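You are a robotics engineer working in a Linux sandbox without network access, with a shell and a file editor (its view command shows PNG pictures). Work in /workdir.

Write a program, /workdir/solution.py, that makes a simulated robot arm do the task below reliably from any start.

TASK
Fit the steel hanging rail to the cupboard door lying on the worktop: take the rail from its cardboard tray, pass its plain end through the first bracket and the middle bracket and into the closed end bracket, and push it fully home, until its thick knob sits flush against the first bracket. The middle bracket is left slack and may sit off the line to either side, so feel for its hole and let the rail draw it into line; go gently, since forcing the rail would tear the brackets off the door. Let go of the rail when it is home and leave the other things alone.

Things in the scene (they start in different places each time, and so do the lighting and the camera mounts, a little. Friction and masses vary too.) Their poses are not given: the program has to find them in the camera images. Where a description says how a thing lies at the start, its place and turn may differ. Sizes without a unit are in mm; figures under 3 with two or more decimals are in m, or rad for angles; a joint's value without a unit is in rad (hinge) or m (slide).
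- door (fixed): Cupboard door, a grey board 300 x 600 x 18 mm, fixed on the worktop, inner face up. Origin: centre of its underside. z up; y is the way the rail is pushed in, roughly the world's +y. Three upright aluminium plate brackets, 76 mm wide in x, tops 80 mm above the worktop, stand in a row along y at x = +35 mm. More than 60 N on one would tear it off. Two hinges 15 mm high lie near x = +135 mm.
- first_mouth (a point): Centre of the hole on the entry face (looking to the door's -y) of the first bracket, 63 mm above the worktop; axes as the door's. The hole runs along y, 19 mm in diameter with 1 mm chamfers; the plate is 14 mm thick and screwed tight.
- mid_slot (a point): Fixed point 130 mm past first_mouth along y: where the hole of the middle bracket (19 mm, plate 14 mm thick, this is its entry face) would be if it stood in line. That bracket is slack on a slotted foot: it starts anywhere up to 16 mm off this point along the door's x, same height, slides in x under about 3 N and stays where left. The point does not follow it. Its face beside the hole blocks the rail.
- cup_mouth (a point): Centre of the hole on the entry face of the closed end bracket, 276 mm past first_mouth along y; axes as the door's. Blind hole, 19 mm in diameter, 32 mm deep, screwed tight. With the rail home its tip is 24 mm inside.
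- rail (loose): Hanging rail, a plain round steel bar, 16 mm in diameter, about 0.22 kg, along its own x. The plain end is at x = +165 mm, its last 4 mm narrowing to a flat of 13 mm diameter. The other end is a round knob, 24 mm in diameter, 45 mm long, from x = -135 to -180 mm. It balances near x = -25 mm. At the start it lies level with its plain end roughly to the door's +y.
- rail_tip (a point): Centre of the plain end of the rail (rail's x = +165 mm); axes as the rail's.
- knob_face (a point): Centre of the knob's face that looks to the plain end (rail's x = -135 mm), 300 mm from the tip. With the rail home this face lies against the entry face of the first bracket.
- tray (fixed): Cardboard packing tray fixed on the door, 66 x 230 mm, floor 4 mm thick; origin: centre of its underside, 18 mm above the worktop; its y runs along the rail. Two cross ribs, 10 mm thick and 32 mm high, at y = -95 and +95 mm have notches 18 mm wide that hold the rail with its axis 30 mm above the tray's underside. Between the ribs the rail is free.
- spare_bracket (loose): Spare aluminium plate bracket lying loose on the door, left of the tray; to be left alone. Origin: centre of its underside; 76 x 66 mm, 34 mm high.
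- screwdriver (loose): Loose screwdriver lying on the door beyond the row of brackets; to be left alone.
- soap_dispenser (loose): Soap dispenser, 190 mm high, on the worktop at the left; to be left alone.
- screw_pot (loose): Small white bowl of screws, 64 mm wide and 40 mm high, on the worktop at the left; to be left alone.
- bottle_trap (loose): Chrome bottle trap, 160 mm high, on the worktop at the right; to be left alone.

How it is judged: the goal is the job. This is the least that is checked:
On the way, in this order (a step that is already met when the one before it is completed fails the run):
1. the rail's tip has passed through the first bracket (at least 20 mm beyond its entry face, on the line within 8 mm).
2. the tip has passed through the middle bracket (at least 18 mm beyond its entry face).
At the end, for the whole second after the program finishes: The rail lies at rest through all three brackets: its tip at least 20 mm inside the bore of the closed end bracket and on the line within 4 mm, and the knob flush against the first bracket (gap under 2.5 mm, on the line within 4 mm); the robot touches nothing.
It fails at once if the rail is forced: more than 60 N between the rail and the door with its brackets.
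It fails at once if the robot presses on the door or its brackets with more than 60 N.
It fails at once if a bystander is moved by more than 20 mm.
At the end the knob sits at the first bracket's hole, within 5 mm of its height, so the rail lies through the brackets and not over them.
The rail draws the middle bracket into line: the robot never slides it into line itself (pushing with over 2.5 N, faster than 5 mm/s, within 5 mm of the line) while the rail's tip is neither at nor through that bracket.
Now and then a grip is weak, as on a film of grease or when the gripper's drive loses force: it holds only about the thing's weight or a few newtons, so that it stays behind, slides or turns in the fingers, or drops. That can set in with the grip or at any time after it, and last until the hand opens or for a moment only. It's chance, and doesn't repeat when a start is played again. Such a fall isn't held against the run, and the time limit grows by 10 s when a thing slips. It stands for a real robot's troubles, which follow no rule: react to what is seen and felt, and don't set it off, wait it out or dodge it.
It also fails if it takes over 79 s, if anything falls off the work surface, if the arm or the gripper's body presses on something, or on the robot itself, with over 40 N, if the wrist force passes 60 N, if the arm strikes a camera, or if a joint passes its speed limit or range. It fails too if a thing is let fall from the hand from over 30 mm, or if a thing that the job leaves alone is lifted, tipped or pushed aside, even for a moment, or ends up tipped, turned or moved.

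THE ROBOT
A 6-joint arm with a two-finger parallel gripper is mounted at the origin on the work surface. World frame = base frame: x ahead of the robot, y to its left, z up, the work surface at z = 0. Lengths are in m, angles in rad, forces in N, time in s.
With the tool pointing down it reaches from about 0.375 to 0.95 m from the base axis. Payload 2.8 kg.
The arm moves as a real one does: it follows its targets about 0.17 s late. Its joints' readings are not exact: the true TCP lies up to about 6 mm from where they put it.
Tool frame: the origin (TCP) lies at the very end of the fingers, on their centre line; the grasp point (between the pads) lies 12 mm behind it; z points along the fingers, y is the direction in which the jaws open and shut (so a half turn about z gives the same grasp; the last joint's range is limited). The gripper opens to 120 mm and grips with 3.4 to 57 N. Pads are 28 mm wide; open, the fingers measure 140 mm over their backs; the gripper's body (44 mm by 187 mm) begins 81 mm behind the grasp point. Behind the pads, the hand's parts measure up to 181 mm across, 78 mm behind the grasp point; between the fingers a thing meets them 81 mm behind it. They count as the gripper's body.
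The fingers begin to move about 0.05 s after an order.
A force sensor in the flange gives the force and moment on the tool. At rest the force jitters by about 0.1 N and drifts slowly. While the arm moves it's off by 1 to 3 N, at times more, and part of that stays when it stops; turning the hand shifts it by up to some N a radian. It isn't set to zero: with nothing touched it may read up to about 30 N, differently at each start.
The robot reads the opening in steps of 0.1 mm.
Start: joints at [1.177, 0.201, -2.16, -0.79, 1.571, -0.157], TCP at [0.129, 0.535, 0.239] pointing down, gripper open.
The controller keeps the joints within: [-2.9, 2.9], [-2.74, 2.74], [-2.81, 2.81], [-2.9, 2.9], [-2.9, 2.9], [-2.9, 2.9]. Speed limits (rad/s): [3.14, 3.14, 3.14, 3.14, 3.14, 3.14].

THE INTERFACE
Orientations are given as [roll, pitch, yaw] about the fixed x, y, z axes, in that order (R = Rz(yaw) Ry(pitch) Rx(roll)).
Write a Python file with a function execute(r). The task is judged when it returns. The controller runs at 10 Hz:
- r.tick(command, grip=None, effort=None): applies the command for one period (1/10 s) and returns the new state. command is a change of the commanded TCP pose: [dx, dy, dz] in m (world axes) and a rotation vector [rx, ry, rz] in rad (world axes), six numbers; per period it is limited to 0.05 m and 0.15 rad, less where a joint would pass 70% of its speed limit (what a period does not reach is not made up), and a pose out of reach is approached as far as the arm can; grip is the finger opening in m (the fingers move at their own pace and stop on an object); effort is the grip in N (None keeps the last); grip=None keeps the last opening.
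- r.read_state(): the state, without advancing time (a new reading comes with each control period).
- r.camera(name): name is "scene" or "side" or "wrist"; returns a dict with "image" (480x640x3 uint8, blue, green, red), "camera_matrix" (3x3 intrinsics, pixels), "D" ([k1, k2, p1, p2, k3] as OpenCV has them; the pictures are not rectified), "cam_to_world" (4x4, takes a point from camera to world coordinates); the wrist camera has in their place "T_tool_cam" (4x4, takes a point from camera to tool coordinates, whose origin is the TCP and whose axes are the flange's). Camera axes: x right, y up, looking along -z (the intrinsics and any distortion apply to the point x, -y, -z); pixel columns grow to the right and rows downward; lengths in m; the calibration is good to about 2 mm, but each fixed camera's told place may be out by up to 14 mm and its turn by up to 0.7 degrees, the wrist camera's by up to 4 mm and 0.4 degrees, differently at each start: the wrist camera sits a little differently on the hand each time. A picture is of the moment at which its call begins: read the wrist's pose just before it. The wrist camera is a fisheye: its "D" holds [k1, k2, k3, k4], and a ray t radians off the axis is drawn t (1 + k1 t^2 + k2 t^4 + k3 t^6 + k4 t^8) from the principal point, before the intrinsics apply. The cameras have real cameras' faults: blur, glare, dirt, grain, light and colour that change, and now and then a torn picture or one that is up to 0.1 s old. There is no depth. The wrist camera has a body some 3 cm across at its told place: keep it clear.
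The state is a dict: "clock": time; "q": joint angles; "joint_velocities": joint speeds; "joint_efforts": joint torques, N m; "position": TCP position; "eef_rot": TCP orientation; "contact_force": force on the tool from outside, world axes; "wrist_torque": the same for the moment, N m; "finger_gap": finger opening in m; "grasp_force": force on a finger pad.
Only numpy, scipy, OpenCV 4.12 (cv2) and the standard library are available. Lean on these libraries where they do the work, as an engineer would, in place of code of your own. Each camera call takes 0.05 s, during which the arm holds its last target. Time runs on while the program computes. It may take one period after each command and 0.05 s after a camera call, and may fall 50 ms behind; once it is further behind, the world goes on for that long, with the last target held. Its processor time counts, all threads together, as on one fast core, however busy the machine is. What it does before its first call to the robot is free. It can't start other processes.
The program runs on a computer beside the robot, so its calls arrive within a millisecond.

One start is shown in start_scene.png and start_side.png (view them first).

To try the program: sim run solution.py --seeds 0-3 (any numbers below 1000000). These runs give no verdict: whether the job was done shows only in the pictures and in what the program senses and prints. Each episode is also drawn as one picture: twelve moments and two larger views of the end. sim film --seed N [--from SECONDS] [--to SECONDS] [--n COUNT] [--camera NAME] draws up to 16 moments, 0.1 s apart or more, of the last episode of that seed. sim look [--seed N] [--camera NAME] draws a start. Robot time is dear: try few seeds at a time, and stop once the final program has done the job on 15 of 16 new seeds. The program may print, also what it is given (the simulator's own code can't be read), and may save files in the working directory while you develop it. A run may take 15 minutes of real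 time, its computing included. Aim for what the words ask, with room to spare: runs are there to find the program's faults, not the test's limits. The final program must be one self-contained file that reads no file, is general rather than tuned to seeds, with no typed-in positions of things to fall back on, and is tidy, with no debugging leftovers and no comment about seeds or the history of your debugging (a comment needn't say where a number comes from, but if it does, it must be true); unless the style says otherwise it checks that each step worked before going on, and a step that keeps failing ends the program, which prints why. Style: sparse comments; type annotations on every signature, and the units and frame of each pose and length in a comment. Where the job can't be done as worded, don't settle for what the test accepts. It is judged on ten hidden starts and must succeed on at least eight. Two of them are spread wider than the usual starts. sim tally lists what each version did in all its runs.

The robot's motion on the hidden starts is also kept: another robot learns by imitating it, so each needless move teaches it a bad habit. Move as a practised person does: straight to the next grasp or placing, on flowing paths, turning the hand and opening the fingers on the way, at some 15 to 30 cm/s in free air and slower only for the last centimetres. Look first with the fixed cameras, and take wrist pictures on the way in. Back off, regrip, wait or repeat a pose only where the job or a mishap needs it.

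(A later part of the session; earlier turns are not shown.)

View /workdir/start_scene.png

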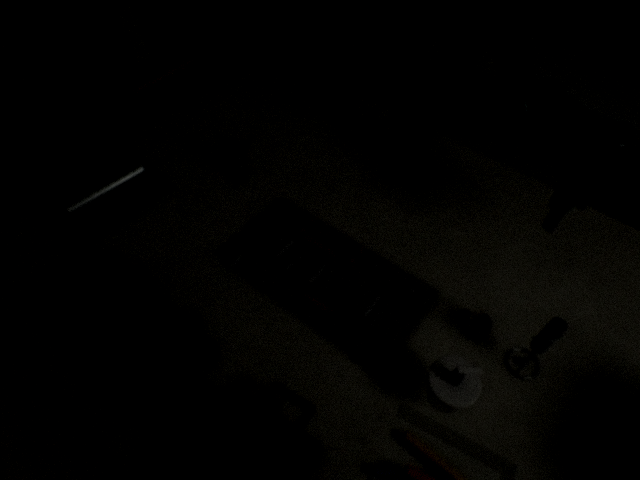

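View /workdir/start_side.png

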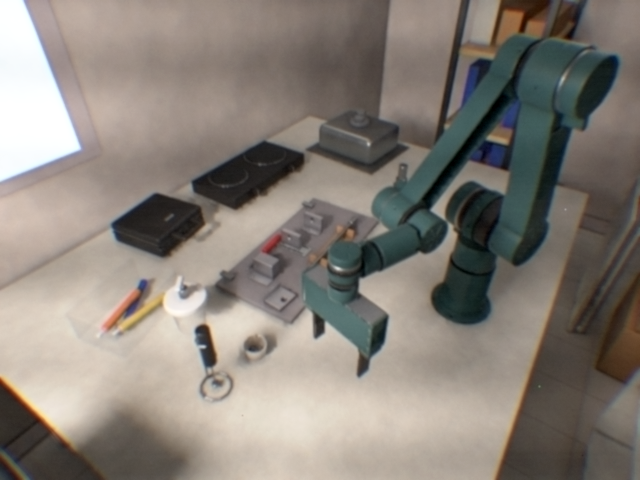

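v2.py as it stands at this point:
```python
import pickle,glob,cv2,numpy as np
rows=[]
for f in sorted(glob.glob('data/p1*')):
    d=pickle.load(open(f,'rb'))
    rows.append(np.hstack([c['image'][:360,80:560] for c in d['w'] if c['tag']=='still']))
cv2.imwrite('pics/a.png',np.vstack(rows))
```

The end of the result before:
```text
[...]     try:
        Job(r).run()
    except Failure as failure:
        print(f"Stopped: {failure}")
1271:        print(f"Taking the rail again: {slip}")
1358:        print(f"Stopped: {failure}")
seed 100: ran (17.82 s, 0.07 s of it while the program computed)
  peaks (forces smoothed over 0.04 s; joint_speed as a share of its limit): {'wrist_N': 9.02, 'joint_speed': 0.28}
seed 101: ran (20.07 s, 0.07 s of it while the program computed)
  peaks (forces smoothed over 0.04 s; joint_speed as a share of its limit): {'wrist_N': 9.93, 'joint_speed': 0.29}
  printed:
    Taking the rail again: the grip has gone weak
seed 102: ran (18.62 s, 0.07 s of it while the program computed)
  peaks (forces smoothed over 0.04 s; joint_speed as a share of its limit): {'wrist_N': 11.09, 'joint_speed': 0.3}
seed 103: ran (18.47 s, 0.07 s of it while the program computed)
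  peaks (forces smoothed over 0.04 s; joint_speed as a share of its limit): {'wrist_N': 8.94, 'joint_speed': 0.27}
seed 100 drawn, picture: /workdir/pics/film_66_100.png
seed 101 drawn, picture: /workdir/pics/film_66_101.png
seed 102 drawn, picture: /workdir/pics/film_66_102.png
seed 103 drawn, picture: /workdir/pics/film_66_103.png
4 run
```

```bash
cd /workdir; sim run solution.py --seeds 104-107; cat > ends.py <<'E'
import sys,glob,cv2,numpy as np,os
ims=[]
for s in range(int(sys.argv[1]),int(sys.argv[2])+1):
    f=max(glob.glob(f'pics/film_*_{s}.png'),key=os.path.getmtime);im=cv2.imread(f)
    a=cv2.resize(im[675:955,200:400],None,fx=2.3,fy=2.3,interpolation=cv2.INTER_CUBIC);b=cv2.resize(im[780:1060,740:1020],(460,460),interpolation=cv2.INTER_CUBIC)
    a=np.vstack([a,b]);cv2.putText(a,str(s),(5,25),0,.9,(0,255,255),2);ims.append(a)
ims+=[ims[0]*0]*(-len(ims)%4)
cv2.imwrite('pics/a.png',np.vstack([np.hstack(ims[i:i+4]) for i in range(0,len(ims),4)]))
E
python3 ends.py 100 107
```

View /workdir/pics/a.png

```text
seed 104: ran (18.13 s, 0.08 s of it while the program computed)
  peaks (forces smoothed over 0.04 s; joint_speed as a share of its limit): {'wrist_N': 8.76, 'joint_speed': 0.28}
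seed 105: ran (17.78 s, 0.08 s of it while the program computed)
  peaks (forces smoothed over 0.04 s; joint_speed as a share of its limit): {'wrist_N': 9.05, 'joint_speed': 0.34}
seed 106: ran (18.03 s, 0.08 s of it while the program computed)
  peaks (forces smoothed over 0.04 s; joint_speed as a share of its limit): {'wrist_N': 9.55, 'joint_speed': 0.32}
seed 107: ran (18.28 s, 0.08 s of it while the program computed)
  peaks (forces smoothed over 0.04 s; joint_speed as a share of its limit): {'wrist_N': 9.7, 'joint_speed': 0.29}
seed 104 drawn, picture: /workdir/pics/film_70_104.png
seed 105 drawn, picture: /workdir/pics/film_70_105.png
seed 106 drawn, picture: /workdir/pics/film_70_106.png
seed 107 drawn, picture: /workdir/pics/film_70_107.png
4 run
```

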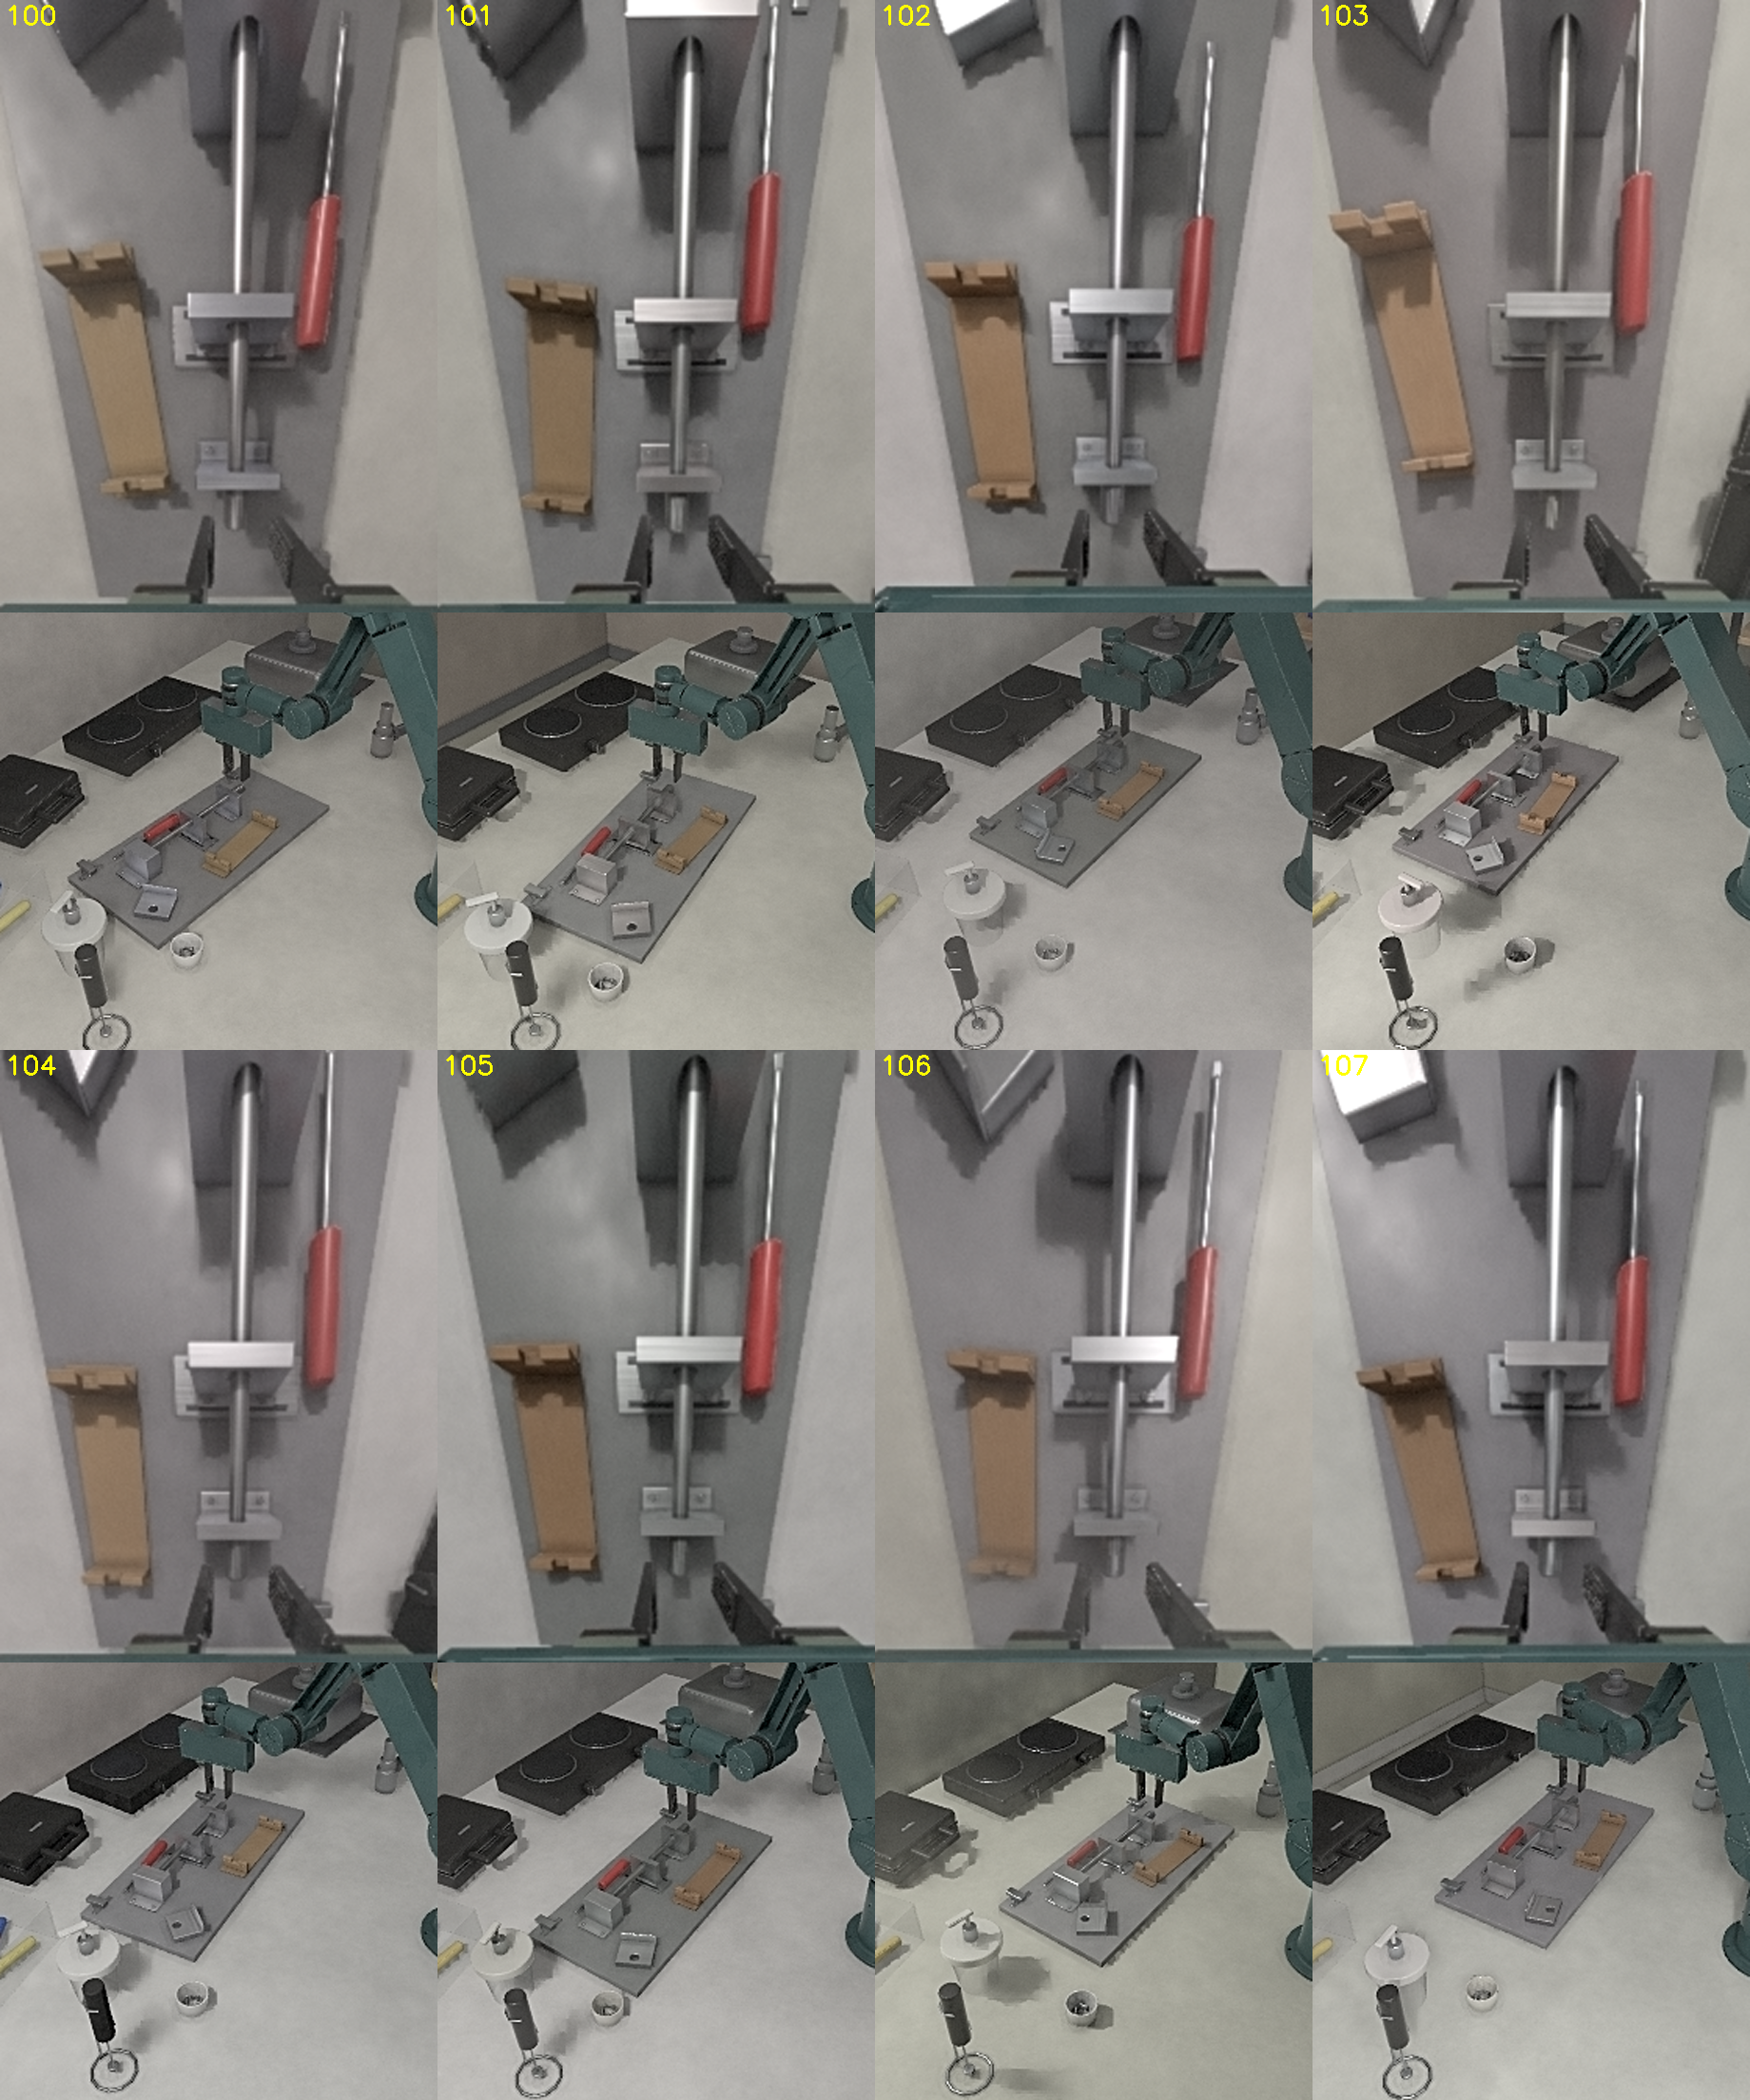

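```bash
cd /workdir; sim run solution.py --seeds 108-111 | grep -v drawn; sim run solution.py --seeds 112-115 | grep -v drawn; python3 ends.py 108 115; sim tally | tail -4
```

View /workdir/pics/a.png

```text
seed 108: ran (18.37 s, 0.07 s of it while the program computed)
  peaks (forces smoothed over 0.04 s; joint_speed as a share of its limit): {'wrist_N': 11.31, 'joint_speed': 0.32}
seed 109: ran (18.17 s, 0.07 s of it while the program computed)
  peaks (forces smoothed over 0.04 s; joint_speed as a share of its limit): {'wrist_N': 8.23, 'joint_speed': 0.3}
seed 110: ran (18.27 s, 0.07 s of it while the program computed)
  peaks (forces smoothed over 0.04 s; joint_speed as a share of its limit): {'wrist_N': 11.07, 'joint_speed': 0.27}
seed 111: ran (18.37 s, 0.07 s of it while the program computed)
  peaks (forces smoothed over 0.04 s; joint_speed as a share of its limit): {'wrist_N': 9.92, 'joint_speed': 0.28}
4 run
seed 112: ran (18.32 s, 0.07 s of it while the program computed)
  peaks (forces smoothed over 0.04 s; joint_speed as a share of its limit): {'wrist_N': 8.9, 'joint_speed': 0.26}
seed 113: ran (18.17 s, 0.07 s of it while the program computed)
  peaks (forces smoothed over 0.04 s; joint_speed as a share of its limit): {'wrist_N': 9.27, 'joint_speed': 0.28}
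seed 114: ran (18.47 s, 0.07 s of it while the program computed)
  peaks (forces smoothed over 0.04 s; joint_speed as a share of its limit): {'wrist_N': 12.08, 'joint_speed': 0.33}
seed 115: ran (19.87 s, 0.07 s of it while the program computed)
  peaks (forces smoothed over 0.04 s; joint_speed as a share of its limit): {'wrist_N': 8.64, 'joint_speed': 0.27}
  printed:
    Taking the rail again: the grip has gone weak
4 run
version 11, dev.py: 4 runs, on seeds 14-17; peak wrist force 12 N, highest fall 0 mm, largest shift of a thing to be left alone 0 mm
version 12, probe2.py: 16 runs, on seeds 20-35; peak wrist force 0 N, highest fall 0 mm, largest shift of a thing to be left alone 0 mm
version 13, dev.py: 4 runs, on seeds 15,22-23,28; peak wrist force 27 N, highest fall 1 mm, largest shift of a thing to be left alone 0 mm
version 14, solution.py as it stands: 16 runs, on seeds 100-115; peak wrist force 12 N, highest fall 0 mm, largest shift of a thing to be left alone 0 mm
```

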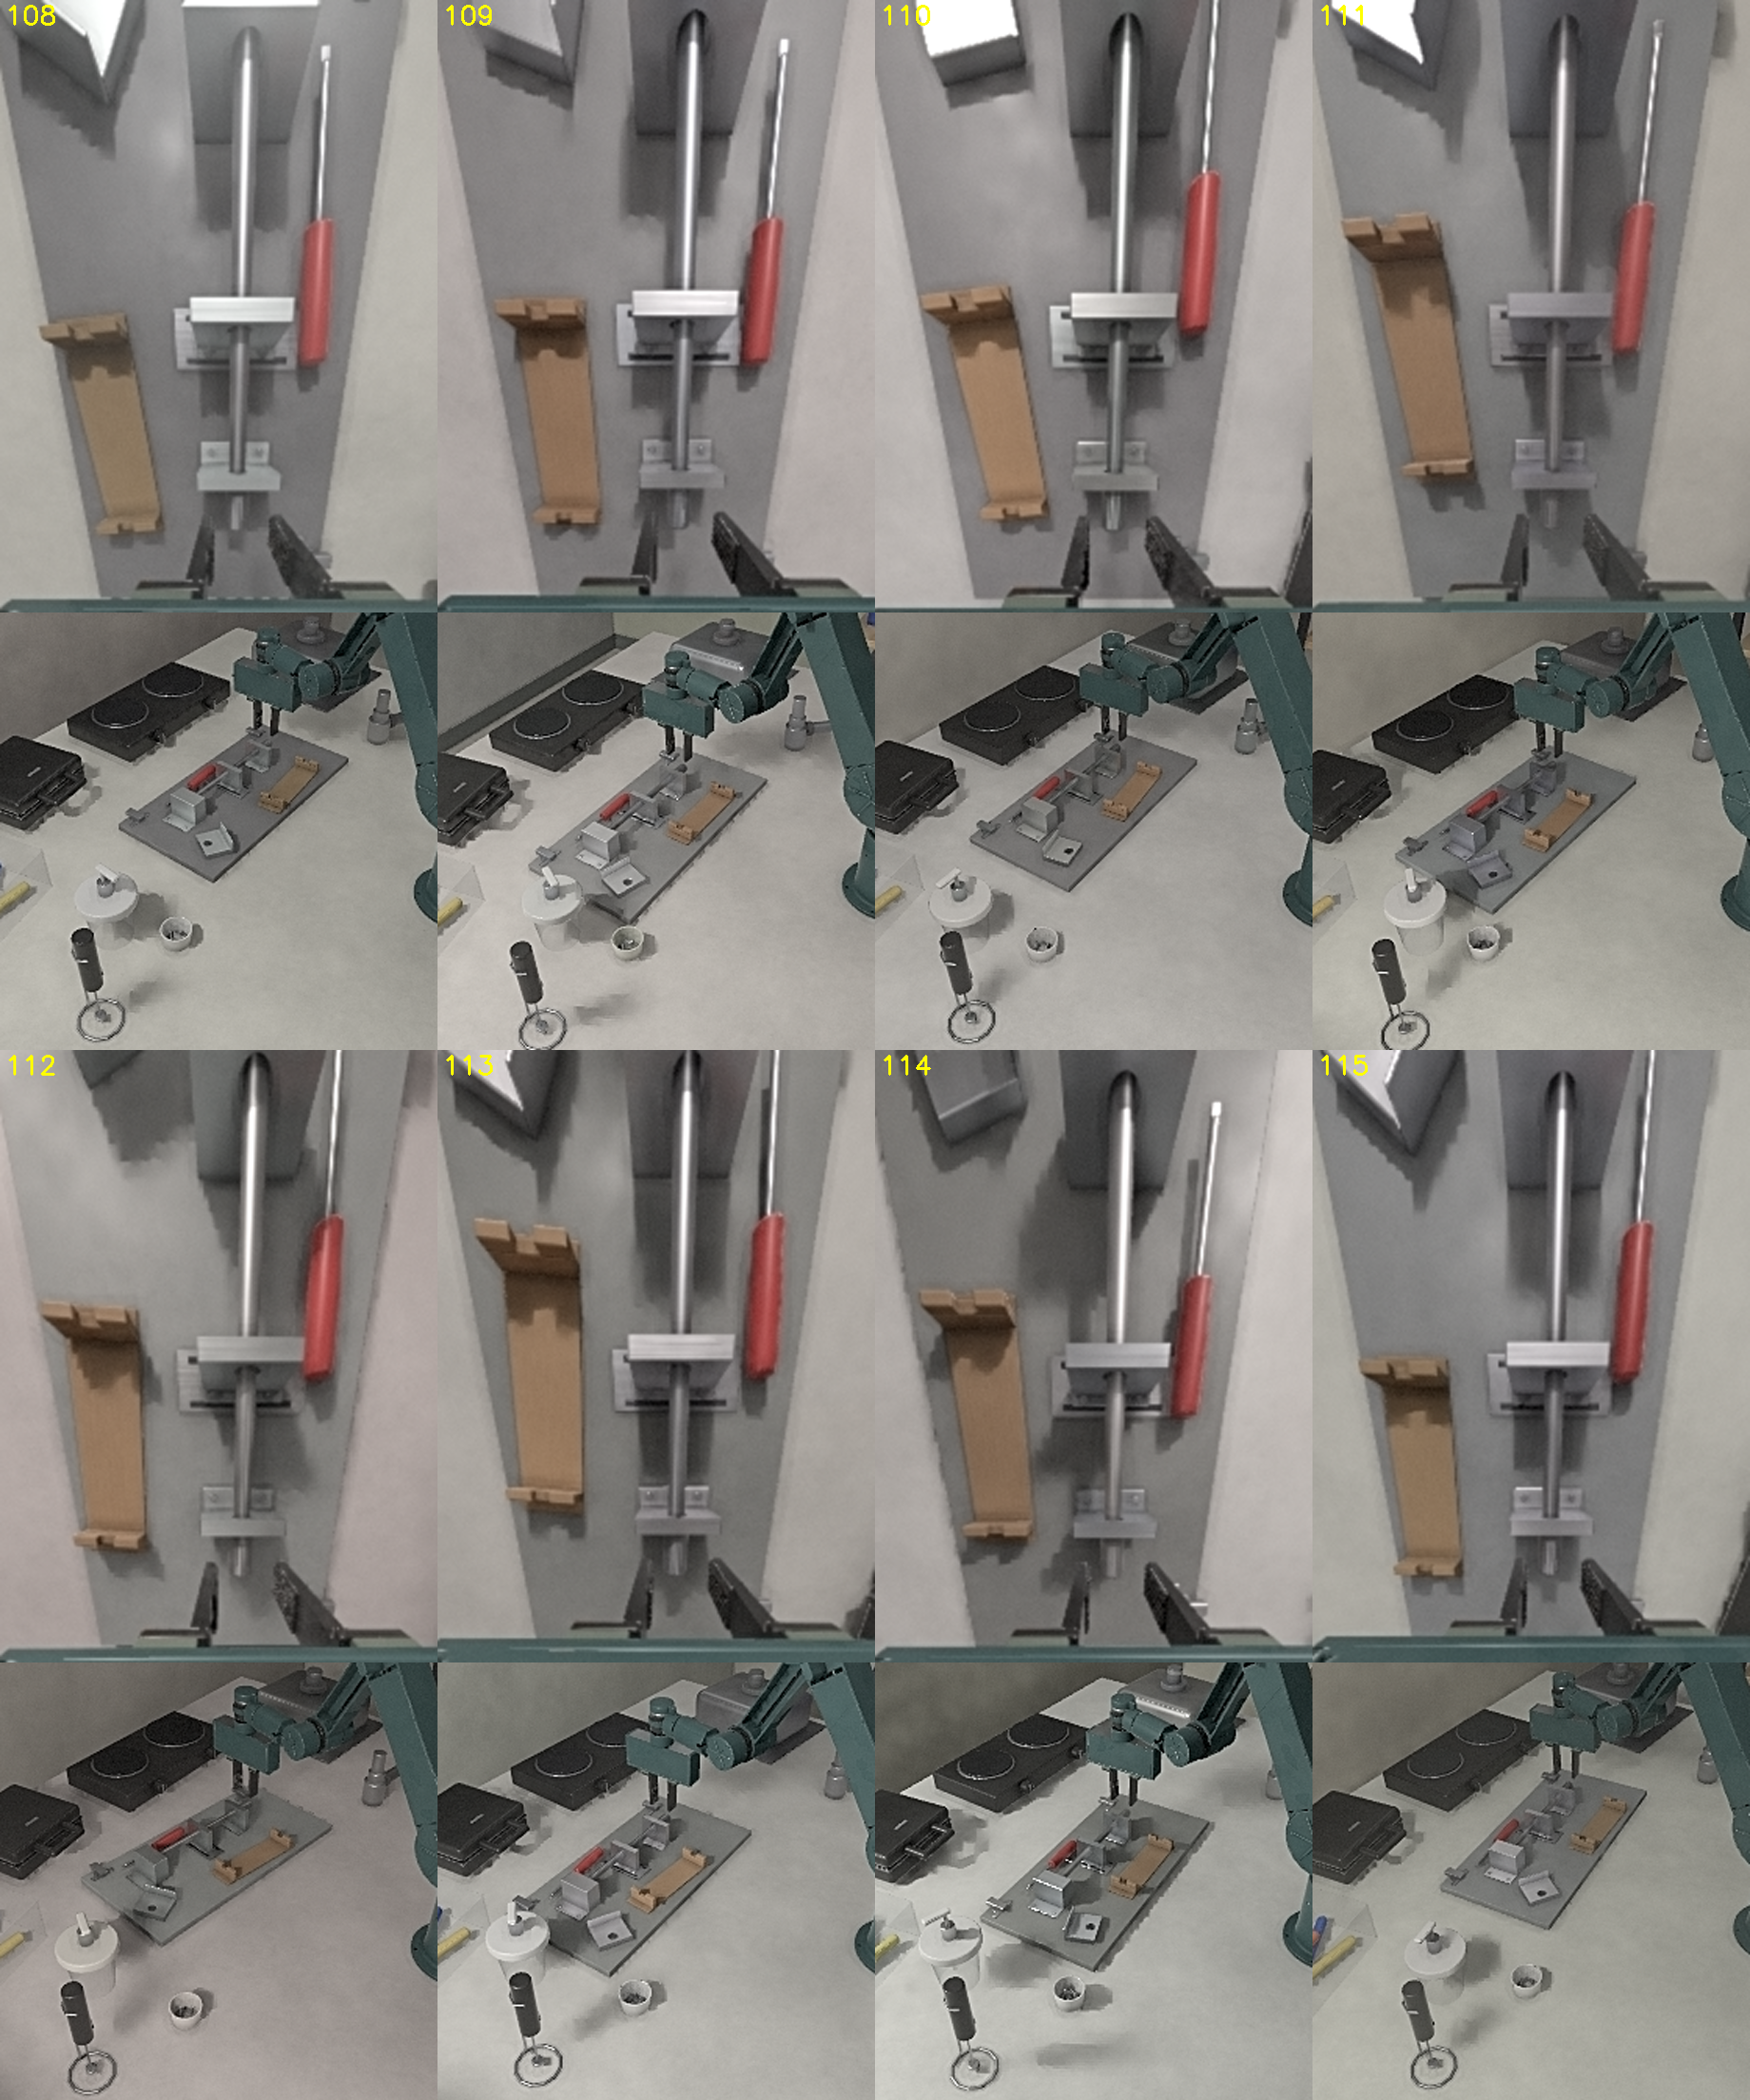

